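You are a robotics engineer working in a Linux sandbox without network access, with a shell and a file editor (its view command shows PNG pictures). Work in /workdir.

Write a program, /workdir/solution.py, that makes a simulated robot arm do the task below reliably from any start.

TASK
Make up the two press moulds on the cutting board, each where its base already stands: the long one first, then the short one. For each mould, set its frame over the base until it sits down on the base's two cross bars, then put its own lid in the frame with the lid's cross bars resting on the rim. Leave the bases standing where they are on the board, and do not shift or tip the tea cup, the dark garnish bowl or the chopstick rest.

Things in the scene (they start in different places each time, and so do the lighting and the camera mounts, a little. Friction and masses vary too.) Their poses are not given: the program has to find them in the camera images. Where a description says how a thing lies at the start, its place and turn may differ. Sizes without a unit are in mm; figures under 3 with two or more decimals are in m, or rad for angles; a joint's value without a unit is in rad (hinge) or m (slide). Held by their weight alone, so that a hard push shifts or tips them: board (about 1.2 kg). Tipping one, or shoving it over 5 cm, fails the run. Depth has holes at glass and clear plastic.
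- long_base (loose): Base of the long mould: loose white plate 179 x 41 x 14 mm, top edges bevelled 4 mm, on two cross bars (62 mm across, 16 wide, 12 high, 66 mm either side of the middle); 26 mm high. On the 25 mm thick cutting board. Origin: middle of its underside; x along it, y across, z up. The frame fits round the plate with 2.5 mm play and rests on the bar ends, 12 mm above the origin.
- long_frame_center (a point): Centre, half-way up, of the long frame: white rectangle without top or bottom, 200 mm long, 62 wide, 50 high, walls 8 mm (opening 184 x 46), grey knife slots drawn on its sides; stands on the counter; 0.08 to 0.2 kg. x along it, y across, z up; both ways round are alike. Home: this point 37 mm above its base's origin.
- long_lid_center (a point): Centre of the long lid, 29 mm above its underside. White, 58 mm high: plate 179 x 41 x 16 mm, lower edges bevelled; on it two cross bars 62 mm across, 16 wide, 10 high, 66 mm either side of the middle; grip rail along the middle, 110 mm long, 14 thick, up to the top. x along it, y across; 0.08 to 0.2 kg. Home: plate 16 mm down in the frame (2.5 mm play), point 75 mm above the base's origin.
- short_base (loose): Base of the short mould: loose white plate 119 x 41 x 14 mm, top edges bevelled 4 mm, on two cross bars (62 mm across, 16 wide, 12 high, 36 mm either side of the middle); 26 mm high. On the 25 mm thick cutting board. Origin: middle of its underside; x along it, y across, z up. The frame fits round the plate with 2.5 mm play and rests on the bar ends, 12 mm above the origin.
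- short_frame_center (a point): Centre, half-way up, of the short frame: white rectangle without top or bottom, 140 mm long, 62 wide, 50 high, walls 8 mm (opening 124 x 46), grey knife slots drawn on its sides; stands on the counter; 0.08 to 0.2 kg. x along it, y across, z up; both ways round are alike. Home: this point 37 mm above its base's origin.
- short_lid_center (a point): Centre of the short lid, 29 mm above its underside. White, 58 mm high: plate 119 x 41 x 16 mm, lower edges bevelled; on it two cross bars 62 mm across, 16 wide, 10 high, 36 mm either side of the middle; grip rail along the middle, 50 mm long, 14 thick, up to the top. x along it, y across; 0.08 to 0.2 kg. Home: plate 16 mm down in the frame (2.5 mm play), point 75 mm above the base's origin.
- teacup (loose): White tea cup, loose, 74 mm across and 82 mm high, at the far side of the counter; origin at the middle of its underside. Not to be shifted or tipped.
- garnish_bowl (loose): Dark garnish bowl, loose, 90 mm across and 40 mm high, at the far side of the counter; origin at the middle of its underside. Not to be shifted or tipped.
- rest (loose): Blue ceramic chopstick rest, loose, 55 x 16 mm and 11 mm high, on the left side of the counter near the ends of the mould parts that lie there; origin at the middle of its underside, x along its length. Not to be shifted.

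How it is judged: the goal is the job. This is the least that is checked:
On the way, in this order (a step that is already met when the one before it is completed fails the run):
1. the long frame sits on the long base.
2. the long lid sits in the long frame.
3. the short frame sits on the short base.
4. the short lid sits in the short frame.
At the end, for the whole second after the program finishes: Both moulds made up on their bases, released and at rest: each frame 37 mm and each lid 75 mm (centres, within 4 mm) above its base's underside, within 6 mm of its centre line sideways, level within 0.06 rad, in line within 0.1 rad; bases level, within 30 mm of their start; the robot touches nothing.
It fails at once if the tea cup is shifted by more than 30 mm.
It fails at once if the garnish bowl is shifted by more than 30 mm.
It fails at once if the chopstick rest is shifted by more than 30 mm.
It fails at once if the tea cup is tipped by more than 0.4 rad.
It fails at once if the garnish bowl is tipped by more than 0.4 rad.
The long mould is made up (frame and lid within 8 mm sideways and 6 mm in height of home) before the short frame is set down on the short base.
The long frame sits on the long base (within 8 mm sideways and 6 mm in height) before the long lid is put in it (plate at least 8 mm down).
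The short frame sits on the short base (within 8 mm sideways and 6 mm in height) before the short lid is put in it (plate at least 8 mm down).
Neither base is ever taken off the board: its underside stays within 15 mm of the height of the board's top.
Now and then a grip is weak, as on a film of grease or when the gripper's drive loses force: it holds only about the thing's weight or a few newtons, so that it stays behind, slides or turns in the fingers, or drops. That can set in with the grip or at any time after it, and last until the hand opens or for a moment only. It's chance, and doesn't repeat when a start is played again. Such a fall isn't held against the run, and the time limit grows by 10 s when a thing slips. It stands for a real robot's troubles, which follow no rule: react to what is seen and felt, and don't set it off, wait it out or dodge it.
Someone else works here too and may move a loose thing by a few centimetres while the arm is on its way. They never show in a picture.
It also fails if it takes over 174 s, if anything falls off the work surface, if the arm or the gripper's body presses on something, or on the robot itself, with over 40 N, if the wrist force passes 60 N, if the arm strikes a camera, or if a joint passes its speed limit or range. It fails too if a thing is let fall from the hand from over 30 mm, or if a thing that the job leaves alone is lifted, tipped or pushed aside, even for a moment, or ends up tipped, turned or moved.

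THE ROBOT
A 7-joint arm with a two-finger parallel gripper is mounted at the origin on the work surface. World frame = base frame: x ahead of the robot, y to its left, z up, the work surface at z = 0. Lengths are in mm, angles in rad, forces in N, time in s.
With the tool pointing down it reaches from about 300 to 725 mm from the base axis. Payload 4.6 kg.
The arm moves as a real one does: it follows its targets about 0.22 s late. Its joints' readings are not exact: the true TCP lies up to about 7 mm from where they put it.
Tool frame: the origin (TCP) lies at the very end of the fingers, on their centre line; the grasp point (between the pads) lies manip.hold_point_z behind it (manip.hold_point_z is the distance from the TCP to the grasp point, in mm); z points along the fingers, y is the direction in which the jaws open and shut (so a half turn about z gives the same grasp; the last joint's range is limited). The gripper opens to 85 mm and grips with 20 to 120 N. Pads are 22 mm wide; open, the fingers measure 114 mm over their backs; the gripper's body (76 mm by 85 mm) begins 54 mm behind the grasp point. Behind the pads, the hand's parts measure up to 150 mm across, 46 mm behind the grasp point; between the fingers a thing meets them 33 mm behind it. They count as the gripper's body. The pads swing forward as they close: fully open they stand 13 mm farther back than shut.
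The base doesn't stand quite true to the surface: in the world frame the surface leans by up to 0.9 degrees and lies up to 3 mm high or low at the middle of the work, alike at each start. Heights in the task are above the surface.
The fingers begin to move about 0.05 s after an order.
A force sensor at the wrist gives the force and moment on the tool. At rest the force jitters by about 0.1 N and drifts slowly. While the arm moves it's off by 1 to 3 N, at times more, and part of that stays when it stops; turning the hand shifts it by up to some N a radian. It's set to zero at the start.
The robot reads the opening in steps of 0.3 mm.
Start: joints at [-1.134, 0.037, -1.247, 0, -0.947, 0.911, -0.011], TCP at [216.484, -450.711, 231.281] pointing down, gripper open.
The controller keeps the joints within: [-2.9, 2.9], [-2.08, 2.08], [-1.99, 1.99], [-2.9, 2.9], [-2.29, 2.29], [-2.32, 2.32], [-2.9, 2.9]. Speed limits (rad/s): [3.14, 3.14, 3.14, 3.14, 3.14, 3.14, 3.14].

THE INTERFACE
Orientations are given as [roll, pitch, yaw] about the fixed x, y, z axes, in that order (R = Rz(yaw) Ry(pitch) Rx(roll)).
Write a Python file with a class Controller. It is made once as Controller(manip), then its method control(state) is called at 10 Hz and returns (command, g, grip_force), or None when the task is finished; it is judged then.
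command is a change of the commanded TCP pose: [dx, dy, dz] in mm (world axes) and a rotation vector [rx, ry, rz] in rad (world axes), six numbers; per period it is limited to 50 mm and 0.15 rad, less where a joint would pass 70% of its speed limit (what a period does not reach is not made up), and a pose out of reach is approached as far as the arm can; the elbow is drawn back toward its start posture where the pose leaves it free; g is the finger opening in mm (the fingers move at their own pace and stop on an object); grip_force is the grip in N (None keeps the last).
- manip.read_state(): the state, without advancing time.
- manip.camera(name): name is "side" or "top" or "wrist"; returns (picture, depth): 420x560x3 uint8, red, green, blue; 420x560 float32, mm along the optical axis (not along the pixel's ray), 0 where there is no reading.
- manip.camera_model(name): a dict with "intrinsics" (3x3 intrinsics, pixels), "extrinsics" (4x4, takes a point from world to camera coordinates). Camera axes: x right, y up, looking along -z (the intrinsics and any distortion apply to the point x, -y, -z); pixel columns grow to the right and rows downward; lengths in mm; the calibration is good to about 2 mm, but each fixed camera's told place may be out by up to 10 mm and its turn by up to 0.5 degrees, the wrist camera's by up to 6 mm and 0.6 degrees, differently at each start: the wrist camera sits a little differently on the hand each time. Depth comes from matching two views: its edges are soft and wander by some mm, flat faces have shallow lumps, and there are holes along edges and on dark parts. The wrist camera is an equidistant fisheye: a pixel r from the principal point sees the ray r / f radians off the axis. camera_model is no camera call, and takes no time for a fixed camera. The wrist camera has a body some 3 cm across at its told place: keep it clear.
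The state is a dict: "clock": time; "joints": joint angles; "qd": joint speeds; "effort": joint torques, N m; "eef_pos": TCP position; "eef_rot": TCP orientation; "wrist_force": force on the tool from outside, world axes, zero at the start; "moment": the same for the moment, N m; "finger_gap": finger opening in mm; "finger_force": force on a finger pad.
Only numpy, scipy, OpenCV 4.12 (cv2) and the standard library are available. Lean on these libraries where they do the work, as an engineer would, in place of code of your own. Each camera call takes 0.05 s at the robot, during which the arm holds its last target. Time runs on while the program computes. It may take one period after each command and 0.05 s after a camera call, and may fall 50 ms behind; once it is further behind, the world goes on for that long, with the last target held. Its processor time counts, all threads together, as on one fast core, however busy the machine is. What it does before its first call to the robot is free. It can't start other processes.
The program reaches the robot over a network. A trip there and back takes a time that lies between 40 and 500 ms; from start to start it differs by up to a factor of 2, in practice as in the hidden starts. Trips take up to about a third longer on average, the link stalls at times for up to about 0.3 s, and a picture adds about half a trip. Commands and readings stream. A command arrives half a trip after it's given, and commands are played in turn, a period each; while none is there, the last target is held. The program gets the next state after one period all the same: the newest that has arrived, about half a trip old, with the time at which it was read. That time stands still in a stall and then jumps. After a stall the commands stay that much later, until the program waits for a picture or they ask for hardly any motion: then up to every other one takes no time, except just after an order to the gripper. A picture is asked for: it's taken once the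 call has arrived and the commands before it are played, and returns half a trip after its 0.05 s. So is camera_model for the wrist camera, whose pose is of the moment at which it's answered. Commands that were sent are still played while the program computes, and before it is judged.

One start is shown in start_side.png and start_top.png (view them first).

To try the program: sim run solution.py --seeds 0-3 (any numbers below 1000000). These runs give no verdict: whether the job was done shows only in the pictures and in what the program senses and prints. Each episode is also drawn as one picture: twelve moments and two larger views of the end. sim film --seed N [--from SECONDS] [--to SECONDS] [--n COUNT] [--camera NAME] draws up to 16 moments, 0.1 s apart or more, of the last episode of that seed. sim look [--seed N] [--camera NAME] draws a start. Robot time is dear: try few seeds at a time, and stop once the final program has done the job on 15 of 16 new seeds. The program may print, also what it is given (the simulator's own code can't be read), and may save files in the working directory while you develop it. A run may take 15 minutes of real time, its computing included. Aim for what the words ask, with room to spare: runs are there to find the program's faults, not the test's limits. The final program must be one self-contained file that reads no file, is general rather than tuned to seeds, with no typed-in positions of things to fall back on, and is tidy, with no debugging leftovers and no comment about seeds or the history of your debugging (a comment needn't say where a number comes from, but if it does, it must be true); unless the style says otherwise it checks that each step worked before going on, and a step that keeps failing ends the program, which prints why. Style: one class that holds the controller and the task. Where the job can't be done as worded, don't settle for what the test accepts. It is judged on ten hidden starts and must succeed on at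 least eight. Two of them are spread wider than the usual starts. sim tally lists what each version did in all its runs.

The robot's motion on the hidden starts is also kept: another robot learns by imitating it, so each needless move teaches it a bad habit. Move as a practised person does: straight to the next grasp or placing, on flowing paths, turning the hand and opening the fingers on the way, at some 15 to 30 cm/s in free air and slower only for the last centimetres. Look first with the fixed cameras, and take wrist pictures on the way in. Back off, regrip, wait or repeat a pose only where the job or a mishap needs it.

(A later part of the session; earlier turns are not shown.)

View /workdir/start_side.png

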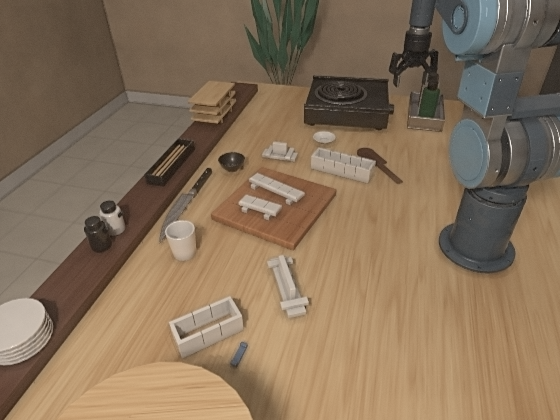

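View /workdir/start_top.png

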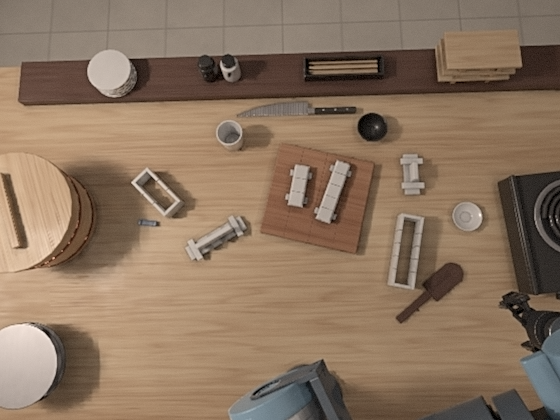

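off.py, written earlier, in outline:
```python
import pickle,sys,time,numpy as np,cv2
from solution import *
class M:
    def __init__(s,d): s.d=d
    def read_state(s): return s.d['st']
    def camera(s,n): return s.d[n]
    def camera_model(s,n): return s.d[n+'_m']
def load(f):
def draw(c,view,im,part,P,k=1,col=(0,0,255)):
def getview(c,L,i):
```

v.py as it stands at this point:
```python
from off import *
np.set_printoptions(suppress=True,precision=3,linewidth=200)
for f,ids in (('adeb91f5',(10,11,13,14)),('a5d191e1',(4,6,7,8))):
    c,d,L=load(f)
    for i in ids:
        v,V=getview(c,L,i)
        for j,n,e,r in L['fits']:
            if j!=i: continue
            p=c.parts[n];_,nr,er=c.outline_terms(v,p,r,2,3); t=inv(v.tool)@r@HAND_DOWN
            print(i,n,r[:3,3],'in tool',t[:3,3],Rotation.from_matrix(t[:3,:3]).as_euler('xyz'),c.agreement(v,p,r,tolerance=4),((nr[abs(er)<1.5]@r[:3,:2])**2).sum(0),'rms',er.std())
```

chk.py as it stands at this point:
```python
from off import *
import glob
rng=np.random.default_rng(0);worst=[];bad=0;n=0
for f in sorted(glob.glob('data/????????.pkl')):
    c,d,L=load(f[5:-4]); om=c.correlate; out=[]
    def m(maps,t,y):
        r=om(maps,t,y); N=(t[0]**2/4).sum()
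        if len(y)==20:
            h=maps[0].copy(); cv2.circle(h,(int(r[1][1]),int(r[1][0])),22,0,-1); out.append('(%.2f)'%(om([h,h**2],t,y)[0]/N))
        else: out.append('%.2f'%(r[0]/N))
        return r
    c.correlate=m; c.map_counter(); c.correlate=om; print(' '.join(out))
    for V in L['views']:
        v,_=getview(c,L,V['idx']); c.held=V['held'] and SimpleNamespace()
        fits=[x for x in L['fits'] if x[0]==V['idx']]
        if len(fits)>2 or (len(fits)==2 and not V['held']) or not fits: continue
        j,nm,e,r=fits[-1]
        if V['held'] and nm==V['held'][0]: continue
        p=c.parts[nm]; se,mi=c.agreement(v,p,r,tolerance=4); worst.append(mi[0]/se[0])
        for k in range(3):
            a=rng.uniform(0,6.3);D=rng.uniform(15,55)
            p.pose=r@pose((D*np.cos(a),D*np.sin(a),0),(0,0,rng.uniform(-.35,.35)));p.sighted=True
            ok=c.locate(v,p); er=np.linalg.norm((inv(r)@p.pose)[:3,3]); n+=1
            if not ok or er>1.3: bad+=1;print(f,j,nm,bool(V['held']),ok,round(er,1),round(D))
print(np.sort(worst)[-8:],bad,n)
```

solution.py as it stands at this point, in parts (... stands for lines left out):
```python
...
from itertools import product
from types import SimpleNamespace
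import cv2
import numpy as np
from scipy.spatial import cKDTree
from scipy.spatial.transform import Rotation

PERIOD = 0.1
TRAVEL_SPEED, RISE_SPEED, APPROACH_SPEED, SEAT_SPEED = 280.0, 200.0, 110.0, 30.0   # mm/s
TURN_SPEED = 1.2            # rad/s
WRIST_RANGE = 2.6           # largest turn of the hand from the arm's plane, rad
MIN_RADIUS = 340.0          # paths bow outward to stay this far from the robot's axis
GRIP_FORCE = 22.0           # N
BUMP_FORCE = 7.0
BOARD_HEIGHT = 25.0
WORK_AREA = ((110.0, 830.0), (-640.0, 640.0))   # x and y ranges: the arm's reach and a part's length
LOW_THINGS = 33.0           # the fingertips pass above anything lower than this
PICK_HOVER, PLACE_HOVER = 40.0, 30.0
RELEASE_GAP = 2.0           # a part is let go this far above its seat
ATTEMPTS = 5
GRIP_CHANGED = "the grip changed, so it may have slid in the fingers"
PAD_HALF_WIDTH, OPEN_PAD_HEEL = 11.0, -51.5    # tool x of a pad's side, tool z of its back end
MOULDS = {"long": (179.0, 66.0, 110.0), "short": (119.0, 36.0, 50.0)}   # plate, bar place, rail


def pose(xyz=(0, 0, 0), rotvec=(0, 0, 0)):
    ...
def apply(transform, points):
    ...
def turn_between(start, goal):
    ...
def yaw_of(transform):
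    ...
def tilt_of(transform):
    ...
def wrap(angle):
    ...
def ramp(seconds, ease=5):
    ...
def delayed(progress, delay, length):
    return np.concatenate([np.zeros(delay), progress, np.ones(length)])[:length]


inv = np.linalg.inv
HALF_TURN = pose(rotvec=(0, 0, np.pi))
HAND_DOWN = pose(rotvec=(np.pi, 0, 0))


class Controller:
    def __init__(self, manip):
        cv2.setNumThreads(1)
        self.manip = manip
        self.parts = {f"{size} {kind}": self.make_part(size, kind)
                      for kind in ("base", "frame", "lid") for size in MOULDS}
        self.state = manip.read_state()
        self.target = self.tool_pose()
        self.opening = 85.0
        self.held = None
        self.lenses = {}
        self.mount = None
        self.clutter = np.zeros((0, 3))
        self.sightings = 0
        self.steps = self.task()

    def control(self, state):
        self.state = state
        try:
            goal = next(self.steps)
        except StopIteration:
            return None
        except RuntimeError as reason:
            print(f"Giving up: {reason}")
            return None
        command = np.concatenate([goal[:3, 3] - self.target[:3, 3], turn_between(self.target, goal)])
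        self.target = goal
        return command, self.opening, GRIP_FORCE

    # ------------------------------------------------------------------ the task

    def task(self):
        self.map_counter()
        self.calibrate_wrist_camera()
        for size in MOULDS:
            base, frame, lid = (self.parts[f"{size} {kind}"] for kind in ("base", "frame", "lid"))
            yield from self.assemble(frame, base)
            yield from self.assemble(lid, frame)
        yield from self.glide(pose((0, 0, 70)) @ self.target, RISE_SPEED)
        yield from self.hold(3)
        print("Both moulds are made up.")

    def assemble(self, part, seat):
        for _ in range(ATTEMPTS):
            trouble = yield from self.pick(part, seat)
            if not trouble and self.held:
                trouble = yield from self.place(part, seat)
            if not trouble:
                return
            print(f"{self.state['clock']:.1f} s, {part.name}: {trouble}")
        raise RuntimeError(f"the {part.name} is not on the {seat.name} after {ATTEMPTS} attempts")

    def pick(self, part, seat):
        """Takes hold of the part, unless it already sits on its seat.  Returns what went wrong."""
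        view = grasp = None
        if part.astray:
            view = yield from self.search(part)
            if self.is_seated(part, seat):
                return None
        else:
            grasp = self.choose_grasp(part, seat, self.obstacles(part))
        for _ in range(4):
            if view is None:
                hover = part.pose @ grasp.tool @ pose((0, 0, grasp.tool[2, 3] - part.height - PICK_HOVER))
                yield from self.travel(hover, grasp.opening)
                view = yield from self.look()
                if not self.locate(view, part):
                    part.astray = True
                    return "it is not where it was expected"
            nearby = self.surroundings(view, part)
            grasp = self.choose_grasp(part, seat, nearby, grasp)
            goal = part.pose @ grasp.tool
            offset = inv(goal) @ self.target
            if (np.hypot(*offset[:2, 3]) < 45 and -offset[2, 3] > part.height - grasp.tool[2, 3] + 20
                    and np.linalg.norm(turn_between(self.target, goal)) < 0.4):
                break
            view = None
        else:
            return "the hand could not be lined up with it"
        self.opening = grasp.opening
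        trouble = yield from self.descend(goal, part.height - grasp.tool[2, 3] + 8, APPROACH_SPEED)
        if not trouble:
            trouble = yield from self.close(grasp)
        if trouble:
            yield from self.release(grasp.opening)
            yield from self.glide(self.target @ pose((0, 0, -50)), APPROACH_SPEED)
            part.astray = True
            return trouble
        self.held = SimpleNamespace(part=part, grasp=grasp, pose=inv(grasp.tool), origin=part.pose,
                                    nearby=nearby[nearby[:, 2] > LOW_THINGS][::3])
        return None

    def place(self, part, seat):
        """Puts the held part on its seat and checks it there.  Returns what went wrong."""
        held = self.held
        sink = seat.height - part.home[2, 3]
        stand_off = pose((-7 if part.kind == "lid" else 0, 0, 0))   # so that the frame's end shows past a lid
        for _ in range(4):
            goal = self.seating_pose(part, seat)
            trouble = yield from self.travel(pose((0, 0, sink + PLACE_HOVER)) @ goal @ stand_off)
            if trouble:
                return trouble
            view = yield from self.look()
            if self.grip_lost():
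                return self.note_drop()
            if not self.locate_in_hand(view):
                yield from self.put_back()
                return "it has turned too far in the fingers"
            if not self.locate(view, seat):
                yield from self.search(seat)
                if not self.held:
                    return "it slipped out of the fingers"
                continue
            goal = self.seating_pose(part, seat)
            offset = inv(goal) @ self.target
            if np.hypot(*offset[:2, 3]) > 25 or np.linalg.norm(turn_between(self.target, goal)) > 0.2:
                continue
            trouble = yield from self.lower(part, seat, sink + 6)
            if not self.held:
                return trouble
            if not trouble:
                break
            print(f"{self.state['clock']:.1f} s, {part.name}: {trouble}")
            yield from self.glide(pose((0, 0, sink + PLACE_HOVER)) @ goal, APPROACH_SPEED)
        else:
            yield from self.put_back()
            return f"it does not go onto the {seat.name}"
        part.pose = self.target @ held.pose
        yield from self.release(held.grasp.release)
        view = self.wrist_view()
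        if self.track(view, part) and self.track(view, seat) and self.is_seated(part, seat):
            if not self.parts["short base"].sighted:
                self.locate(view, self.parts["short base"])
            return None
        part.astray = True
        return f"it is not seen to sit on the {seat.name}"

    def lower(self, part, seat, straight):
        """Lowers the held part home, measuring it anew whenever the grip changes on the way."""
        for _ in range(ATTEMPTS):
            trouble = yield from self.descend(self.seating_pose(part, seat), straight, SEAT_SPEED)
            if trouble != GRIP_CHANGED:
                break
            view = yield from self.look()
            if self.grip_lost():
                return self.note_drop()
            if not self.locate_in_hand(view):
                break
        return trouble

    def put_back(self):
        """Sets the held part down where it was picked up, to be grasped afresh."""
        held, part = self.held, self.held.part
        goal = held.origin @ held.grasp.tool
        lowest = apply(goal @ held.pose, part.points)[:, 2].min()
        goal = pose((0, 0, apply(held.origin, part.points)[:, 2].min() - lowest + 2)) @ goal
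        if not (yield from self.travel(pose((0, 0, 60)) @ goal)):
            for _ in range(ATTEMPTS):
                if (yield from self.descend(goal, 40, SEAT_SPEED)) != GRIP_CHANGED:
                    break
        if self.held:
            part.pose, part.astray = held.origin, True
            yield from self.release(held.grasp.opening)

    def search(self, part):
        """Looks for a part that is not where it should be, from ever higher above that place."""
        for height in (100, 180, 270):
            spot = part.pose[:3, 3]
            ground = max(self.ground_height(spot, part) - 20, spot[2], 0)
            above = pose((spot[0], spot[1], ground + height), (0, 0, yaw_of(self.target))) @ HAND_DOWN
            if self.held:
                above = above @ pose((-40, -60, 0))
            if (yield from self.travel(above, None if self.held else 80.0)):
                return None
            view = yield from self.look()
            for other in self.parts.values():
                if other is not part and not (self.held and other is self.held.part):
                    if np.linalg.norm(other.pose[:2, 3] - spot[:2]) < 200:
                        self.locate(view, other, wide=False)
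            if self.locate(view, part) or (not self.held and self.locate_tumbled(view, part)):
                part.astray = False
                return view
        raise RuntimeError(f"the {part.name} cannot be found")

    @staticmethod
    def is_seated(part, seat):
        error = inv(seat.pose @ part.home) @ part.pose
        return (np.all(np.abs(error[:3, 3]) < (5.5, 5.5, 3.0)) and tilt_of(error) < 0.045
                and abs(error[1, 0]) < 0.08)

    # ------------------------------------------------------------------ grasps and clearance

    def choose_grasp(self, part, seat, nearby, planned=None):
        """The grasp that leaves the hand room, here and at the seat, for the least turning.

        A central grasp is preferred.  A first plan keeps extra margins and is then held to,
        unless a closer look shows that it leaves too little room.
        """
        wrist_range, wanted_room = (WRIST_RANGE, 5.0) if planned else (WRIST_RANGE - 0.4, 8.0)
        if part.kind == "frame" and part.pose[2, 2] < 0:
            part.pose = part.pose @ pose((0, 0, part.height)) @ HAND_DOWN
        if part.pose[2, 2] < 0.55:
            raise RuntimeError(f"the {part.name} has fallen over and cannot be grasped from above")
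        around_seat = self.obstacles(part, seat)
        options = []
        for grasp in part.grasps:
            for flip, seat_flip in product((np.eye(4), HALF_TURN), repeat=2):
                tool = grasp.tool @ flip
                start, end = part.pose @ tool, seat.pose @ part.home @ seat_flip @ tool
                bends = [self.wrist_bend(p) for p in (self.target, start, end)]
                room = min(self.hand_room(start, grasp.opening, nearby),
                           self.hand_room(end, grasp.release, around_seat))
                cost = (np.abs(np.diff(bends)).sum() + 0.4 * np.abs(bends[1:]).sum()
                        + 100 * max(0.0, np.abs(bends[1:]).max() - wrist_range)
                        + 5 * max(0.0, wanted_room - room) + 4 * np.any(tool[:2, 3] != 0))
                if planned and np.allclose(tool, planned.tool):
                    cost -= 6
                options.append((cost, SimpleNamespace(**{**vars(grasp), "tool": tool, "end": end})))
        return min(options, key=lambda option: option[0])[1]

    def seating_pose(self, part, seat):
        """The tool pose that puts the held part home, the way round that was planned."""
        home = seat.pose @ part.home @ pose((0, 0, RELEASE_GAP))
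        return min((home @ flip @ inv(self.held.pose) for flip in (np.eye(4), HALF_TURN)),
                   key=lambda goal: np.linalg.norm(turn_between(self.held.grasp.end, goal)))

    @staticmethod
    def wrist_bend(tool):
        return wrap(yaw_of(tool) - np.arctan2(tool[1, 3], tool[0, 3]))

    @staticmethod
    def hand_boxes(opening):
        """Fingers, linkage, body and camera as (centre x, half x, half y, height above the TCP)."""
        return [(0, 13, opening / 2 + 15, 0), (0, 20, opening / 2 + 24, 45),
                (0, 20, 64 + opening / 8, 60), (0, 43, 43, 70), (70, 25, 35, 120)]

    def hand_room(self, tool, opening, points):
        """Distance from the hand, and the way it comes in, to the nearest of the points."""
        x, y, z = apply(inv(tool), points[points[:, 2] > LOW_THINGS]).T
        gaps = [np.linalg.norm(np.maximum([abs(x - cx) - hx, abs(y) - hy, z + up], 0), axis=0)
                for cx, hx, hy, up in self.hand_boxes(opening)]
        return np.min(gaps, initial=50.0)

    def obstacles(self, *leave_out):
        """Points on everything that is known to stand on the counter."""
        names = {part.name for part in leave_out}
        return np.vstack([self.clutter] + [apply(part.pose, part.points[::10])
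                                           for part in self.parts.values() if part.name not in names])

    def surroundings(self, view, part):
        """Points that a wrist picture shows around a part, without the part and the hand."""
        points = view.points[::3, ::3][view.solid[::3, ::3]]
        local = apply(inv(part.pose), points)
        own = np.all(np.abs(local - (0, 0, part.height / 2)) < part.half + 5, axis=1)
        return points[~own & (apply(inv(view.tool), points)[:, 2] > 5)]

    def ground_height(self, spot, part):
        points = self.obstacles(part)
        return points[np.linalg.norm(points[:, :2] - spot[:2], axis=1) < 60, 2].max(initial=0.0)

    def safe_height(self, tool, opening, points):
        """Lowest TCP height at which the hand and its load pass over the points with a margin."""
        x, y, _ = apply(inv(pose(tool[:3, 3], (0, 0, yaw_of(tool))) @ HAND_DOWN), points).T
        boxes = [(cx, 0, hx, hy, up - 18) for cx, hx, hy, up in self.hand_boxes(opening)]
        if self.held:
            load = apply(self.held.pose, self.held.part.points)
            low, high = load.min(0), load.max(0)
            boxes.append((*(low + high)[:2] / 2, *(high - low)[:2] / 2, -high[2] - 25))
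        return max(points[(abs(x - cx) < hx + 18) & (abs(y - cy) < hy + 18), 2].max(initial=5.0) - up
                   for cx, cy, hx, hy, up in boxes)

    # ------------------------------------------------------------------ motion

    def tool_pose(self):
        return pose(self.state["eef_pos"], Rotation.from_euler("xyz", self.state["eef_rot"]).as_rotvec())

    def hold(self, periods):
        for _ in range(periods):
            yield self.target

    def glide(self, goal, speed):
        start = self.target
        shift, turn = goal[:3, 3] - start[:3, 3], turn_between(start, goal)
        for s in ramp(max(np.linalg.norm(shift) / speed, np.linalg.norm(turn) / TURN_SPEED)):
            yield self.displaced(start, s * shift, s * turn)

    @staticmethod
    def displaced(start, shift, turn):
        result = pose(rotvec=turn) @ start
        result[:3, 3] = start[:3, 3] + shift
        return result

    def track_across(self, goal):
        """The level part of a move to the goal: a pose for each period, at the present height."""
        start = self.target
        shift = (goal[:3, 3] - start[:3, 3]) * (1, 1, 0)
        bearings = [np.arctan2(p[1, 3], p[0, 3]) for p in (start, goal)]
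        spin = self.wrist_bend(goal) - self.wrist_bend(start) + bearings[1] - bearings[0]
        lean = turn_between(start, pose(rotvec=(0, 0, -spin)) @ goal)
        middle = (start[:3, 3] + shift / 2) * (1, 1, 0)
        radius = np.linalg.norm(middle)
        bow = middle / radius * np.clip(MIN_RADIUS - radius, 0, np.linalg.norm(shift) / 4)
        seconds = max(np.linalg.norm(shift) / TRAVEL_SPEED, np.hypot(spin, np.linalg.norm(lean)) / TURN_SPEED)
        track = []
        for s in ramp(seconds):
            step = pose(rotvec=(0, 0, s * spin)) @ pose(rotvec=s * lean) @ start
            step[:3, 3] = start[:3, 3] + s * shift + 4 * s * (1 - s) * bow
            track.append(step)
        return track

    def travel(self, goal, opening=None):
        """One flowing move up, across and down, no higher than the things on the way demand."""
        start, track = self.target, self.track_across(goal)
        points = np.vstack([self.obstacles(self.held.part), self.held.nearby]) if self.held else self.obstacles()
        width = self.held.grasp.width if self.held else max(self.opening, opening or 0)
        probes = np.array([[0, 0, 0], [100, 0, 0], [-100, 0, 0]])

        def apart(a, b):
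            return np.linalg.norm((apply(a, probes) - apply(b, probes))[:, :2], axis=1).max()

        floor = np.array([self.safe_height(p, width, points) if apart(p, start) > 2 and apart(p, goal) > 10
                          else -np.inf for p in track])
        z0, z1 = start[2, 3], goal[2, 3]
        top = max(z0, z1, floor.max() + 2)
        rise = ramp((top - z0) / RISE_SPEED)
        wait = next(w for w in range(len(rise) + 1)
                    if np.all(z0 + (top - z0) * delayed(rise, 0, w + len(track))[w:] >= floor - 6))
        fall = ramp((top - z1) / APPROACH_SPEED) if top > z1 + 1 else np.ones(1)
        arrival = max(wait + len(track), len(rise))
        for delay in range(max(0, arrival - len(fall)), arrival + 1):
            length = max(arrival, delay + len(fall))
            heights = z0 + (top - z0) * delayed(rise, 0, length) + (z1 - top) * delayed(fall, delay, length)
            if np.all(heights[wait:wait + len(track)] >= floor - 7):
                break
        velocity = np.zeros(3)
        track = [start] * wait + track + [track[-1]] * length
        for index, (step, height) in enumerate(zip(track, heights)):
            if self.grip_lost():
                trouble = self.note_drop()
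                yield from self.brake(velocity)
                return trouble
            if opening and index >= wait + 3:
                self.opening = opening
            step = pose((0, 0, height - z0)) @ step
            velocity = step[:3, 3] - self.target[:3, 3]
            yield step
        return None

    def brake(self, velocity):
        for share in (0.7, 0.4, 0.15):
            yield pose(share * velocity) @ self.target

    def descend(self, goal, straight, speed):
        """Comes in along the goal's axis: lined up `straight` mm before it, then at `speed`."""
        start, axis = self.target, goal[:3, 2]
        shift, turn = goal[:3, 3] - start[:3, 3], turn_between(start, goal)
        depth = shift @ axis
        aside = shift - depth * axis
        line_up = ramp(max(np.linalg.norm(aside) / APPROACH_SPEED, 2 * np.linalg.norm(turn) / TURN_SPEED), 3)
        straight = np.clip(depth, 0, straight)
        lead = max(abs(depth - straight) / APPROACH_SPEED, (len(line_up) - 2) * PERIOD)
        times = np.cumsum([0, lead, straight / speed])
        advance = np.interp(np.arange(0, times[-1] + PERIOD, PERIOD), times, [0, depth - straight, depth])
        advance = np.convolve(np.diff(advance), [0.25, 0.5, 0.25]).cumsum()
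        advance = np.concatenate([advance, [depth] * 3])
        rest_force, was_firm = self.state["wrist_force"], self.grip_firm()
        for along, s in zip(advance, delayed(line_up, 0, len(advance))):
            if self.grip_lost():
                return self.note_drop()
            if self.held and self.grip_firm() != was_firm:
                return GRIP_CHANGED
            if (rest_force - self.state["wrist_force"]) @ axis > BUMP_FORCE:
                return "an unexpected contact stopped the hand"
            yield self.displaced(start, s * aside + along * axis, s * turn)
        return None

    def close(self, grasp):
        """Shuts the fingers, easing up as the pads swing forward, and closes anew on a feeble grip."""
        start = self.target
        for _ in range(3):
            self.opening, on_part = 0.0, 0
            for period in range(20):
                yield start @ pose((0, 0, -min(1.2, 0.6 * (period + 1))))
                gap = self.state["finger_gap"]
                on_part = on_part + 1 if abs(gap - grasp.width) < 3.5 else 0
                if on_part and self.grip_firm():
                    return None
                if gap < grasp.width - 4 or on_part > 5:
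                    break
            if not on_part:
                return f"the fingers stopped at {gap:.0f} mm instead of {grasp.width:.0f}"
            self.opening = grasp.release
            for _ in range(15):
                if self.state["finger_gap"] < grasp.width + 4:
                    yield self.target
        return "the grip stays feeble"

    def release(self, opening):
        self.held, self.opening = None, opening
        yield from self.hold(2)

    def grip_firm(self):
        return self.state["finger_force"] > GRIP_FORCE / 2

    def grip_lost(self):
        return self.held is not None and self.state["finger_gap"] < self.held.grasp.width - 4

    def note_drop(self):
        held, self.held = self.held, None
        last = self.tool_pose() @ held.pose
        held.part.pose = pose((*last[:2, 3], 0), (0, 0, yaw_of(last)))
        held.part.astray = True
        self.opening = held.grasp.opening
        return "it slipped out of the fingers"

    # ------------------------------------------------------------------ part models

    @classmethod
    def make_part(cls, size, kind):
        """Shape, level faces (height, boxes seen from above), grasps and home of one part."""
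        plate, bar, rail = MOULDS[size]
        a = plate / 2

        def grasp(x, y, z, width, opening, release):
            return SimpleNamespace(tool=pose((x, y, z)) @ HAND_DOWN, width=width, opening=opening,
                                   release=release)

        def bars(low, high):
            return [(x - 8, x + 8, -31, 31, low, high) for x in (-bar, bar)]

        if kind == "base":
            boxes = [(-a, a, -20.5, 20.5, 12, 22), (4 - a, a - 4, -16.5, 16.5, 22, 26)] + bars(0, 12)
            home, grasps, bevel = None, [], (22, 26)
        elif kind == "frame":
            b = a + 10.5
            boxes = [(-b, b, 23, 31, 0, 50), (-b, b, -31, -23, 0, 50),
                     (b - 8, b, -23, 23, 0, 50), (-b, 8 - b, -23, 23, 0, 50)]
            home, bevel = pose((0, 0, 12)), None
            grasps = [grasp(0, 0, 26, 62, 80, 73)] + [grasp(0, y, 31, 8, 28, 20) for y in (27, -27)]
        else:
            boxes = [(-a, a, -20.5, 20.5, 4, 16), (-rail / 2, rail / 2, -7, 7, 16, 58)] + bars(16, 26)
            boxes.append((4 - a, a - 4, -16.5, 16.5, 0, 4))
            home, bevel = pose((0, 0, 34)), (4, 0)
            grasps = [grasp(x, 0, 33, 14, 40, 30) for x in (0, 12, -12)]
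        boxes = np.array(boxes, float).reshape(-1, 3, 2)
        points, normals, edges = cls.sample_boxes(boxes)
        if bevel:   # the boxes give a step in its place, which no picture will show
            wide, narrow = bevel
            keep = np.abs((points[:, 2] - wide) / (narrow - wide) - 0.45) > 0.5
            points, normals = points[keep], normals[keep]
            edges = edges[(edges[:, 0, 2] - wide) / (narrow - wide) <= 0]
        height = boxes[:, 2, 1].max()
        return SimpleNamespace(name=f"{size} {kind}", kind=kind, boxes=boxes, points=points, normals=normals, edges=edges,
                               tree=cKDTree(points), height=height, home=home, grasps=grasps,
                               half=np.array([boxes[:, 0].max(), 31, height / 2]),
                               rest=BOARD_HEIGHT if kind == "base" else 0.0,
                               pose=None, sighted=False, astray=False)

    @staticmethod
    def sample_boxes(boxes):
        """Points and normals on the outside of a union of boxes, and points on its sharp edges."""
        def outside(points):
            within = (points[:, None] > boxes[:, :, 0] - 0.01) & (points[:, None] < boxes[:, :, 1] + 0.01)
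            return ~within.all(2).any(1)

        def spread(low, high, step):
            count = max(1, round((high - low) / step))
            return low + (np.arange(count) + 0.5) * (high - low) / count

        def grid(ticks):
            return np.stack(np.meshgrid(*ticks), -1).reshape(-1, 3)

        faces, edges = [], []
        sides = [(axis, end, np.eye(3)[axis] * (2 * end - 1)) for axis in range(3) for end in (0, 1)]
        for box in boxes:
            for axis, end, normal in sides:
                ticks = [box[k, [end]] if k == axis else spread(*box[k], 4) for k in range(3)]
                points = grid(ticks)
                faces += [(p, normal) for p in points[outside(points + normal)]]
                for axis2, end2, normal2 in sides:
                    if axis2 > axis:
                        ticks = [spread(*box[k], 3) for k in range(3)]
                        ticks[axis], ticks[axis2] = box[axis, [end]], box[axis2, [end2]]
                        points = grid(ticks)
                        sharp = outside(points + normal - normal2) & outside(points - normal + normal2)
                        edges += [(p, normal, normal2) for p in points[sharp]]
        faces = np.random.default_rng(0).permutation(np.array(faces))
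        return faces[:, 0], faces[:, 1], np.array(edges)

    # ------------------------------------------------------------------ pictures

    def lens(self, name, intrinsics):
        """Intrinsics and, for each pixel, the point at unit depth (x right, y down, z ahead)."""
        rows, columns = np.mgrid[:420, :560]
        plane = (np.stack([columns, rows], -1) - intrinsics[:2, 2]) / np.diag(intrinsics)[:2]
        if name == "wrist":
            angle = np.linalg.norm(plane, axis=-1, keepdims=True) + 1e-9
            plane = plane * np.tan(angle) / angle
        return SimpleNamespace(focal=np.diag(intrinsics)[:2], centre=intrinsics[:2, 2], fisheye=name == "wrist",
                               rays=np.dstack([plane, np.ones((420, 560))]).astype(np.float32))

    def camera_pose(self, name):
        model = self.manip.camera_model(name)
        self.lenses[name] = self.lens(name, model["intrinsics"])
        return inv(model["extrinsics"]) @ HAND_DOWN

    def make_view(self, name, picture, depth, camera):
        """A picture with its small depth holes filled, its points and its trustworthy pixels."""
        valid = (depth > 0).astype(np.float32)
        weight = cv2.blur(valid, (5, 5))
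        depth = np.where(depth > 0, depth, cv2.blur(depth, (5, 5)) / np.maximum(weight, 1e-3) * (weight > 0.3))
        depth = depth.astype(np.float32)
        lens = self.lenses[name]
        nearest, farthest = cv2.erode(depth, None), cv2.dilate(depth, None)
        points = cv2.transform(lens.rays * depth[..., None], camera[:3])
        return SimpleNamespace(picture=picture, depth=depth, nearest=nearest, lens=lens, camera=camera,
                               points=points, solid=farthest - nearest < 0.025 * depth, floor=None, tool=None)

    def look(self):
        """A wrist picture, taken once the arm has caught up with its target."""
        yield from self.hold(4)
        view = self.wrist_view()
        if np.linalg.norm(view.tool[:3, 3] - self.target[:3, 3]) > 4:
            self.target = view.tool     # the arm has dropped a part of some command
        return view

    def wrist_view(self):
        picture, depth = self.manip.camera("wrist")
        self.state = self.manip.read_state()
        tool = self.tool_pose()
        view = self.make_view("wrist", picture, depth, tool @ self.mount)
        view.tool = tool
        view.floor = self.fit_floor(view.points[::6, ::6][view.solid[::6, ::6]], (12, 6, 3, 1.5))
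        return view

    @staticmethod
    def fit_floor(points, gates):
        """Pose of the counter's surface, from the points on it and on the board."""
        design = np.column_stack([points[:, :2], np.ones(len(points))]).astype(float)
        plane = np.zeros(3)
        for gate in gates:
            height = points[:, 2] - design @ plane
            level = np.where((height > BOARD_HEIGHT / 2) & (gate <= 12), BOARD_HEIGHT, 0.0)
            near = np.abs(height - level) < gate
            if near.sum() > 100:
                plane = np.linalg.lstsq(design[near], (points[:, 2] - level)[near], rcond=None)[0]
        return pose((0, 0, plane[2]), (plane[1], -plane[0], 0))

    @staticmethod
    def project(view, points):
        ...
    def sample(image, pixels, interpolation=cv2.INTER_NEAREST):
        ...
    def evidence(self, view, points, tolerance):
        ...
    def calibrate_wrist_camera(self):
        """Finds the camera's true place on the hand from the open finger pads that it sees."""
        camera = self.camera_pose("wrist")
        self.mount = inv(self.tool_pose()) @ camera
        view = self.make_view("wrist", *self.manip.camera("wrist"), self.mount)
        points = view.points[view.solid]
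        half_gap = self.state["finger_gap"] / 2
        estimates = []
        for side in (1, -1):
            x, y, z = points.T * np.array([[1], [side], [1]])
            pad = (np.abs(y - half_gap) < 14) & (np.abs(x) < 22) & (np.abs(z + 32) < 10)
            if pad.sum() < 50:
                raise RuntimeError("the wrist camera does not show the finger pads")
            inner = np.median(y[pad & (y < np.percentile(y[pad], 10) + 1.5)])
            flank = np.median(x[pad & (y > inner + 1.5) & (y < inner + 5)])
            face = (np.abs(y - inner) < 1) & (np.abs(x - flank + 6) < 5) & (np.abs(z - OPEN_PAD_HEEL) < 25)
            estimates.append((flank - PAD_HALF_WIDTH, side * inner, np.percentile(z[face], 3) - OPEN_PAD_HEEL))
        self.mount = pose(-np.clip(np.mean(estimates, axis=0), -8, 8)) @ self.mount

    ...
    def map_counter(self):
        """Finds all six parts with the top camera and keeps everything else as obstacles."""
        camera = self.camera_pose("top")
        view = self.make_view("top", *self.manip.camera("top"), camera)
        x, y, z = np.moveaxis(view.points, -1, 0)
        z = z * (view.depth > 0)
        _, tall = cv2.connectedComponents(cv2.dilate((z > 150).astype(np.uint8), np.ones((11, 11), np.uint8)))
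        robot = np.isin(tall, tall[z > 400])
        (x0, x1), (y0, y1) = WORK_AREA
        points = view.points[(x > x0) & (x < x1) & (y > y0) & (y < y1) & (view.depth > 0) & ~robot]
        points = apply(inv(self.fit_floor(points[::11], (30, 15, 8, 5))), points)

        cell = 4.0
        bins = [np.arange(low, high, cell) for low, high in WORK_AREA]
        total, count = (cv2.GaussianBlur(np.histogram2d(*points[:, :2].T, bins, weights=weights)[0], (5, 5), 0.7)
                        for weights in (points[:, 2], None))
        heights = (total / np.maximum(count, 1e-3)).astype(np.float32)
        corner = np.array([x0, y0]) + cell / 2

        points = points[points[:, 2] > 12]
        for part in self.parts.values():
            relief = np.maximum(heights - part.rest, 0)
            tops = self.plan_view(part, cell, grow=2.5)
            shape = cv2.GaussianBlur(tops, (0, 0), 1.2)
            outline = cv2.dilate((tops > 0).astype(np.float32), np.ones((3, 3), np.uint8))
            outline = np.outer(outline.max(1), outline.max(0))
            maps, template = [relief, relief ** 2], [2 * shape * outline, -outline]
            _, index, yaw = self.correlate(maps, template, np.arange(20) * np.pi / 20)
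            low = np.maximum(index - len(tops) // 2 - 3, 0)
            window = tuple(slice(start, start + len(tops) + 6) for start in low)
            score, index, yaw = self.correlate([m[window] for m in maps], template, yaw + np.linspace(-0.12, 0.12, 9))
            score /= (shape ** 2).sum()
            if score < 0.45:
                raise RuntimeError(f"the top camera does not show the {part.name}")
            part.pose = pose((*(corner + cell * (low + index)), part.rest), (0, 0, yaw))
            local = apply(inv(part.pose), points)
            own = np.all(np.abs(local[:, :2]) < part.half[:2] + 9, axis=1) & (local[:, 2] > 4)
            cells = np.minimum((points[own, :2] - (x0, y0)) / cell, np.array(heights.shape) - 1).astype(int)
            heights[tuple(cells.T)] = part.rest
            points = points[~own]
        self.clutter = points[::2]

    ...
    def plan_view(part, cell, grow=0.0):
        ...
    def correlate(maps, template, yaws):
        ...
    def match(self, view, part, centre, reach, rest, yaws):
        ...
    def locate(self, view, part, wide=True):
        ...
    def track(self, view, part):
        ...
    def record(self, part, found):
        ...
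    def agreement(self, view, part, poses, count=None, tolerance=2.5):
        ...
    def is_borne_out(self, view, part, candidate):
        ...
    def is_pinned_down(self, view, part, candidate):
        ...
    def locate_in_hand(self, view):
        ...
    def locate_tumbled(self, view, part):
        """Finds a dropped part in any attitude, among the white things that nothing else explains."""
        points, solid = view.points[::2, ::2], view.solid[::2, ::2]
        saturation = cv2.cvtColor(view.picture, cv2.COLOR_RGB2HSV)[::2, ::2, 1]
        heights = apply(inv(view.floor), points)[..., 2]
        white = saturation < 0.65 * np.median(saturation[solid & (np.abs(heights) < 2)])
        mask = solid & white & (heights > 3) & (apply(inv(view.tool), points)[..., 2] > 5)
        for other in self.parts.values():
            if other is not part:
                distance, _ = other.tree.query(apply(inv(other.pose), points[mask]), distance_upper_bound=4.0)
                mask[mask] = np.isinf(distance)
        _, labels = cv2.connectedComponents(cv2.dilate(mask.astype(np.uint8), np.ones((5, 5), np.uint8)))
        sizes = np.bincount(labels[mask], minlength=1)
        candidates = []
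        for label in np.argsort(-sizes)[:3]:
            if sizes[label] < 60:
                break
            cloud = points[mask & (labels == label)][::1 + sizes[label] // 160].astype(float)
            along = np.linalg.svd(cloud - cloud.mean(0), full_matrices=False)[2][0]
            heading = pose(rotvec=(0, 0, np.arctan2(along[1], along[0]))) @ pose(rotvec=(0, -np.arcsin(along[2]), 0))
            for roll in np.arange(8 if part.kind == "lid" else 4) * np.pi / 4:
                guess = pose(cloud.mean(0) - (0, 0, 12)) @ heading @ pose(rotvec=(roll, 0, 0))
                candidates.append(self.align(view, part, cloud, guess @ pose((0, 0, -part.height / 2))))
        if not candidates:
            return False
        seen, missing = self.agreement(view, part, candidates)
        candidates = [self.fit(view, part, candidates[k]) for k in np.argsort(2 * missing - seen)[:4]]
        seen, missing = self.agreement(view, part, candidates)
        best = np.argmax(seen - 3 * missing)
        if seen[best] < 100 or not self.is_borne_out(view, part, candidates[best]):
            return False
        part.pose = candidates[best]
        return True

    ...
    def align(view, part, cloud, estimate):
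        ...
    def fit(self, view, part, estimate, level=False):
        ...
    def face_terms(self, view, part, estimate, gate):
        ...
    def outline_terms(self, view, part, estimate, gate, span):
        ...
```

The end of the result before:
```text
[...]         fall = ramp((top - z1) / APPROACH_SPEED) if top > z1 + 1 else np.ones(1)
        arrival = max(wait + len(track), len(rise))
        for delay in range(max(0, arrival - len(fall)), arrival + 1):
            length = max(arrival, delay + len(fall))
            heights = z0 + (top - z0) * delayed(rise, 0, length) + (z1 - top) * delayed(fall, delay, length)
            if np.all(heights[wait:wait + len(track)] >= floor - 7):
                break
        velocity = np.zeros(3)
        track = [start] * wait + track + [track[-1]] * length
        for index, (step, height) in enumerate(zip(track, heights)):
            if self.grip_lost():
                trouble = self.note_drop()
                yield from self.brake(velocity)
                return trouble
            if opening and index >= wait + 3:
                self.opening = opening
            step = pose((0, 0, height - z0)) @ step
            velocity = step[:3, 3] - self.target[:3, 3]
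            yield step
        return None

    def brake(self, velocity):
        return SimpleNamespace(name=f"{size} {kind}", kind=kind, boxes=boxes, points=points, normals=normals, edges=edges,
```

```bash
cd /workdir; cat > ed.py <<'E'
s=open('solution.py').read()
def rep(a,b):
    global s
    assert s.count(a)>=1,a
    s=s.replace(a,b)
i=s.index("            if pad.sum() < 50:"); j=s.index("        self.mount = pose(-np.clip")
s=s[:i]+"""            inner = np.median(y[pad & (y < np.percentile(y[pad], 10) + 1.5)]) if pad.sum() > 50 else np.nan
            flank = pad & (y > inner + 1.5) & (y < inner + 5)
            if flank.sum() < 10:
                print("The finger pads do not show in depth; using the camera's told place.")
                return
            front = np.median(x[flank])
            face = (np.abs(y - inner) < 1) & (np.abs(x - front + 6) < 8) & (np.abs(z - OPEN_PAD_HEEL) < 30)
            estimates.append((front - PAD_HALF_WIDTH, side * inner, np.percentile(z[face], 3) - OPEN_PAD_HEEL))
"""+s[j:]
rep("""boxes=boxes, points=points, normals=normals, edges=edges,
                               tree=cKDTree(points),""","""boxes=boxes, points=points, normals=normals,
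                               edges=edges, tree=cKDTree(points),""")
rep("        part.pose = candidates[best]\n","        part.pose, part.sighted = candidates[best], True\n")
rep("BUMP_FORCE = 7.0\n","BUMP_FORCE = 7.0            # N against the hand that count as a contact\n")
rep("PICK_HOVER, PLACE_HOVER = 40.0, 30.0\n","PICK_HOVER, PLACE_HOVER = 40.0, 30.0   # room left below the hand or its load for the wrist picture\n")
open('solution.py','w').write(s)
E
python3 ed.py; python3 - <<'E'
import glob,sys
sys.path.insert(0,'/workdir')
from off import *
for f in sorted(glob.glob('data/????????.pkl')):
    c,d,L=load(f[5:-4]); c.calibrate_wrist_camera(); print(c.mount[:3,3].round(1),L['views'][0]['mount'][:3,3].round(1) )
E
sed -n '425,$p' solution.py | grep -n "" | sed -n 1,125p | cut -d: -f2-; sim run solution.py --seeds 100-107
```

```text
[  70.6    7.9 -134.8] [  70.6    7.9 -140.9]
[  68.5   10.6 -134.8] [  68.5   10.6 -138.8]
[  74.    13.8 -134.8] [  74.    13.8 -145.4]
[  69.4   10.2 -134.8] [  69.4   10.2 -147.3]
[  71.    12.  -134.8] [  71.    12.  -141.7]
[  75.4    8.8 -134.8] [  75.4    8.8 -144.9]
[  75.2    9.5 -134.8] [  75.2    9.5 -143.8]
[  71.     8.6 -134.8] [  71.     8.6 -138.5]
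[  73.    14.1 -134.8] [  73.    14.1 -141.6]
[  73.6    8.2 -134.8] [  73.6    8.2 -140.3]
[  72.1   12.4 -134.8] [  72.1   12.4 -141.5]
[  66.8    8.9 -134.8] [  66.8    8.9 -146. ]
[  70.8    7.5 -134.8] [  70.8    7.5 -140. ]
[  70.3   10.  -134.8] [  70.3   10.  -140.2]
    def brake(self, velocity):
        for share in (0.7, 0.4, 0.15):
            yield pose(share * velocity) @ self.target

    def descend(self, goal, straight, speed):
        """Comes in along the goal's axis: lined up `straight` mm before it, then at `speed`."""
        start, axis = self.target, goal[:3, 2]
        shift, turn = goal[:3, 3] - start[:3, 3], turn_between(start, goal)
        depth = shift @ axis
        aside = shift - depth * axis
        line_up = ramp(max(np.linalg.norm(aside) / APPROACH_SPEED, 2 * np.linalg.norm(turn) / TURN_SPEED), 3)
        straight = np.clip(depth, 0, straight)
        lead = max(abs(depth - straight) / APPROACH_SPEED, (len(line_up) - 2) * PERIOD)
        times = np.cumsum([0, lead, straight / speed])
        advance = np.interp(np.arange(0, times[-1] + PERIOD, PERIOD), times, [0, depth - straight, depth])
        advance = np.convolve(np.diff(advance), [0.25, 0.5, 0.25]).cumsum()
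        advance = np.concatenate([advance, [depth] * 3])
        rest_force, was_firm = self.state["wrist_force"], self.grip_firm()
        for along, s in zip(advance, delayed(line_up, 0, len(advance))):
            if self.grip_lost():
                return self.note_drop()
            if self.held and self.grip_firm() != was_firm:
                return GRIP_CHANGED
            if (rest_force - self.state["wrist_force"]) @ axis > BUMP_FORCE:
                return "an unexpected contact stopped the hand"
            yield self.displaced(start, s * aside + along * axis, s * turn)
        return None

    def close(self, grasp):
        """Shuts the fingers, easing up as the pads swing forward, and closes anew on a feeble grip."""
        start = self.target
        for _ in range(3):
            self.opening, on_part = 0.0, 0
            for period in range(20):
                yield start @ pose((0, 0, -min(1.2, 0.6 * (period + 1))))
                gap = self.state["finger_gap"]
                on_part = on_part + 1 if abs(gap - grasp.width) < 3.5 else 0
                if on_part and self.grip_firm():
                    return None
                if gap < grasp.width - 4 or on_part > 5:
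                    break
            if not on_part:
                return f"the fingers stopped at {gap:.0f} mm instead of {grasp.width:.0f}"
            self.opening = grasp.release
            for _ in range(15):
                if self.state["finger_gap"] < grasp.width + 4:
                    yield self.target
        return "the grip stays feeble"

    def release(self, opening):
        self.held, self.opening = None, opening
        yield from self.hold(2)

    def grip_firm(self):
        return self.state["finger_force"] > GRIP_FORCE / 2

    def grip_lost(self):
        return self.held is not None and self.state["finger_gap"] < self.held.grasp.width - 4

    def note_drop(self):
        held, self.held = self.held, None
        last = self.tool_pose() @ held.pose
        held.part.pose = pose((*last[:2, 3], 0), (0, 0, yaw_of(last)))
        held.part.astray = True
        self.opening = held.grasp.opening
        return "it slipped out of the fingers"

    # ------------------------------------------------------------------ part models

    @classmethod
    def make_part(cls, size, kind):
        """Shape, level faces (height, boxes seen from above), grasps and home of one part."""
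        plate, bar, rail = MOULDS[size]
        a = plate / 2

        def grasp(x, y, z, width, opening, release):
            return SimpleNamespace(tool=pose((x, y, z)) @ HAND_DOWN, width=width, opening=opening,
                                   release=release)

        def bars(low, high):
            return [(x - 8, x + 8, -31, 31, low, high) for x in (-bar, bar)]

        if kind == "base":
            boxes = [(-a, a, -20.5, 20.5, 12, 22), (4 - a, a - 4, -16.5, 16.5, 22, 26)] + bars(0, 12)
            home, grasps, bevel = None, [], (22, 26)
        elif kind == "frame":
            b = a + 10.5
            boxes = [(-b, b, 23, 31, 0, 50), (-b, b, -31, -23, 0, 50),
                     (b - 8, b, -23, 23, 0, 50), (-b, 8 - b, -23, 23, 0, 50)]
            home, bevel = pose((0, 0, 12)), None
            grasps = [grasp(0, 0, 26, 62, 80, 73)] + [grasp(0, y, 31, 8, 28, 20) for y in (27, -27)]
        else:
            boxes = [(-a, a, -20.5, 20.5, 4, 16), (-rail / 2, rail / 2, -7, 7, 16, 58)] + bars(16, 26)
            boxes.append((4 - a, a - 4, -16.5, 16.5, 0, 4))
            home, bevel = pose((0, 0, 34)), (4, 0)
            grasps = [grasp(x, 0, 33, 14, 40, 30) for x in (0, 12, -12)]
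        boxes = np.array(boxes, float).reshape(-1, 3, 2)
        points, normals, edges = cls.sample_boxes(boxes)
        if bevel:   # the boxes give a step in its place, which no picture will show
            wide, narrow = bevel
            keep = np.abs((points[:, 2] - wide) / (narrow - wide) - 0.45) > 0.5
            points, normals = points[keep], normals[keep]
            edges = edges[(edges[:, 0, 2] - wide) / (narrow - wide) <= 0]
        height = boxes[:, 2, 1].max()
        return SimpleNamespace(name=f"{size} {kind}", kind=kind, boxes=boxes, points=points, normals=normals,
                               edges=edges, tree=cKDTree(points), height=height, home=home, grasps=grasps,
                               half=np.array([boxes[:, 0].max(), 31, height / 2]),
                               rest=BOARD_HEIGHT if kind == "base" else 0.0,
                               pose=None, sighted=False, astray=False)

    @staticmethod
    def sample_boxes(boxes):
        """Points and normals on the outside of a union of boxes, and points on its sharp edges."""
        def outside(points):
            within = (points[:, None] > boxes[:, :, 0] - 0.01) & (points[:, None] < boxes[:, :, 1] + 0.01)
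            return ~within.all(2).any(1)

        def spread(low, high, step):
            count = max(1, round((high - low) / step))
            return low + (np.arange(count) + 0.5) * (high - low) / count

        def grid(ticks):
            return np.stack(np.meshgrid(*ticks), -1).reshape(-1, 3)

        faces, edges = [], []
seed 100: ran (41.13 s, 0.25 s of it while the program computed)
  peaks (forces smoothed over 0.04 s; joint_speed as a share of its limit): {'wrist_N': 8.35, 'joint_speed': 0.26}
  printed:
    Both moulds are made up.
seed 101: ran (43.5 s, 0.51 s of it while the program computed)
  peaks (forces smoothed over 0.04 s; joint_speed as a share of its limit): {'wrist_N': 7.96, 'joint_speed': 0.38}
  printed:
    33.0 s, short lid: it slipped out of the fingers
    Both moulds are made up.
seed 102: ran (39.6 s, 1.49 s of it while the program computed)
  peaks (forces smoothed over 0.04 s; joint_speed as a share of its limit): {'wrist_N': 11.68, 'joint_speed': 0.37}; upsets: ['long_frame was moved 26 mm at 3.9 s']
  printed:
    14.5 s, long lid: it is not where it was expected
    25.5 s, short frame: it is not where it was expected
    33.1 s, short frame: it is not where it was expected
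    Giving up: the short frame cannot be found
seed 103: ran (42.44 s, 0.21 s of it while the program computed)
  peaks (forces smoothed over 0.04 s; joint_speed as a share of its limit): {'wrist_N': 7.87, 'joint_speed': 0.29}; upsets: ['long_frame was moved 18 mm at 3.8 s']
  printed:
    Both moulds are made up.
seed 104: ran (38.49 s, 0.12 s of it while the program computed)
  peaks (forces smoothed over 0.04 s; joint_speed as a share of its limit): {'wrist_N': 8.97, 'joint_speed': 0.35}
  printed:
    Both moulds are made up.
seed 105: ran (46.43 s, 0.21 s of it while the program computed)
  peaks (forces smoothed over 0.04 s; joint_speed as a share of its limit): {'wrist_N': 11.0, 'joint_speed': 0.48}; upsets: ['long_frame was moved 29 mm at 2.0 s']
  printed:
    6.0 s, long frame: it slipped out of the fingers
    Both moulds are made up.
seed 106: ran (39.91 s, 0.17 s of it while the program computed)
  peaks (forces smoothed over 0.04 s; joint_speed as a share of its limit): {'wrist_N': 11.14, 'joint_speed': 0.27}
  printed:
    Both moulds are made up.
seed 107: ran (43.35 s, 0.19 s of it while the program computed)
  peaks (forces smoothed over 0.04 s; joint_speed as a share of its limit): {'wrist_N': 7.48, 'joint_speed': 0.34}
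  printed:
    Both moulds are made up.
seed 100 drawn, picture: /workdir/pics/film_27_100.png
seed 101 drawn, picture: /workdir/pics/film_27_101.png
seed 102 drawn, picture: /workdir/pics/film_27_102.png
seed 103 drawn, picture: /workdir/pics/film_27_103.png
seed 104 drawn, picture: /workdir/pics/film_27_104.png
seed 105 drawn, picture: /workdir/pics/film_27_105.png
seed 106 drawn, picture: /workdir/pics/film_27_106.png
seed 107 drawn, picture: /workdir/pics/film_27_107.png
8 run
```

```bash
cd /workdir; cat > ed.py <<'E'
s=open('solution.py').read()
def rep(a,b):
    global s
    assert s.count(a)>=1,a
    s=s.replace(a,b)
rep("""            face = (np.abs(y - inner) < 1) & (np.abs(x - front + 6) < 8) & (np.abs(z - OPEN_PAD_HEEL) < 30)
            estimates.append((front - PAD_HALF_WIDTH, side * inner, np.percentile(z[face], 3) - OPEN_PAD_HEEL))
""","""            face = (np.abs(y - inner) < 1) & (np.abs(x - front + 6) < 5) & (np.abs(z - OPEN_PAD_HEEL) < 10)
            heel = np.percentile(z[face], 5) if face.sum() > 20 else OPEN_PAD_HEEL
            estimates.append((front - PAD_HALF_WIDTH, side * inner, heel - OPEN_PAD_HEEL))
""")
i=s.index("    def fit_floor"); j=s.index("        return pose((0, 0, plane[2])")
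s=s[:i]+'''    def fit_floor(points, gates):
        """Pose of the counter's surface, from the points on it and on the board."""
        design = np.column_stack([points[:, :2], np.ones(len(points))]).astype(float)
        offsets = np.arange(-20.0, 21.0, 2.0)
        support = sum((np.abs(points[:, 2:] - offsets - level) < 6).sum(0) for level in (0, BOARD_HEIGHT))
        plane = np.array([0, 0, offsets[support.argmax()]])
        for gate in gates:
            height = points[:, 2] - design @ plane
            level = BOARD_HEIGHT * (height > BOARD_HEIGHT / 2)
            near = np.abs(height - level) < gate
            if near.sum() > 100:
                plane = np.linalg.lstsq(design[near], (points[:, 2] - level)[near], rcond=None)[0]
'''+s[j:]
rep("(30, 15, 8, 5)","(11, 11, 8, 8, 5, 5)")
rep("(12, 6, 3, 1.5)","(10, 6, 3, 1.5)")
rep("Shape, level faces (height, boxes seen from above), grasps and home of one part.","Shape (boxes, surface points and edges), grasps and home on its seat of one part.")
open('solution.py','w').write(s)
E
python3 ed.py; cat > v.py <<'E'
import glob
from off import *
np.set_printoptions(suppress=True,precision=1,linewidth=200)
for f in sorted(glob.glob('data/????????.pkl')):
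    c,d,L=load(f[5:-4]); c.map_counter(); told=(inv(c.tool_pose())@c.camera_pose('wrist'))[:3,3]; c.calibrate_wrist_camera(); m=c.mount; v=c.wrist_view()
    z=apply(v.floor,np.array([250,-450,0.]))[2]
    top=max(np.linalg.norm(p.pose[:2,3]-L['views'][0]['poses'][n][0][:2,3]) for n,p in c.parts.items())
    worst=0;zs=[]
    for V in L['views']:
        v,_=getview(c,L,V['idx']); P=v.points[::6,::6][v.solid[::6,::6]]; q=v.tool[:3,3]*(1,1,0); z0=apply(v.floor,q)[2]; zs.append(z0)
        for dz in (-13,13): worst=max(worst,abs(apply(c.fit_floor(P+(0,0,dz),(10,6,3,1.5)),q)[2]-dz-z0))
    print(m[:3,3]-told,'old z %.1f'%(L['views'][0]['mount'][2,3]-told[2]),'floor at start %.1f'%z,'range %.1f %.1f'%(min(zs),max(zs)),'top diff %.0f'%top,'worst %.1f'%worst)
E
OPENBLAS_NUM_THREADS=1 python3 v.py
```

View /workdir/pics/film_27_102.png

```text
[ 0.1 -2.2  1.9] old z 1.9 floor at start -1.9 range 0.3 3.5 top diff 0 worst 0.0
[-2.   0.6  4. ] old z 4.1 floor at start -1.2 range 1.1 5.0 top diff 0 worst 0.0
[ 3.5  3.7 -2.6] old z -2.6 floor at start -2.1 range -2.0 4.4 top diff 0 worst 0.0
[-1.1  0.1 -4.3] old z -4.5 floor at start -2.1 range -0.9 4.9 top diff 0 worst 0.0
[0.5 1.9 1. ] old z 1.1 floor at start -3.2 range -1.8 3.9 top diff 0 worst 0.0
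[ 4.9 -1.3 -2.1] old z -2.1 floor at start -2.3 range 0.1 3.1 top diff 0 worst 0.0
[ 4.6 -0.6 -0.9] old z -1.0 floor at start -2.7 range -1.7 3.2 top diff 0 worst 25.0
[ 0.5 -1.5  4.3] old z 4.3 floor at start -2.8 range 0.0 3.7 top diff 0 worst 0.0
[2.4 4.  1. ] old z 1.2 floor at start -2.1 range -0.4 4.3 top diff 6 worst 0.0
[ 3.1 -1.8  2.4] old z 2.5 floor at start -0.5 range -1.3 5.0 top diff 0 worst 0.0
[1.6 2.3 1.2] old z 1.3 floor at start -2.9 range -2.2 4.0 top diff 0 worst 25.0
[-3.8 -1.1 -2.9] old z -3.1 floor at start -3.1 range -1.9 3.9 top diff 0 worst 0.0
[ 0.3 -2.6  2.8] old z 2.8 floor at start -1.5 range 0.4 4.6 top diff 0 worst 0.0
[-0.2 -0.1  2.6] old z 2.6 floor at start -1.8 range -0.9 4.4 top diff 0 worst 0.0
```

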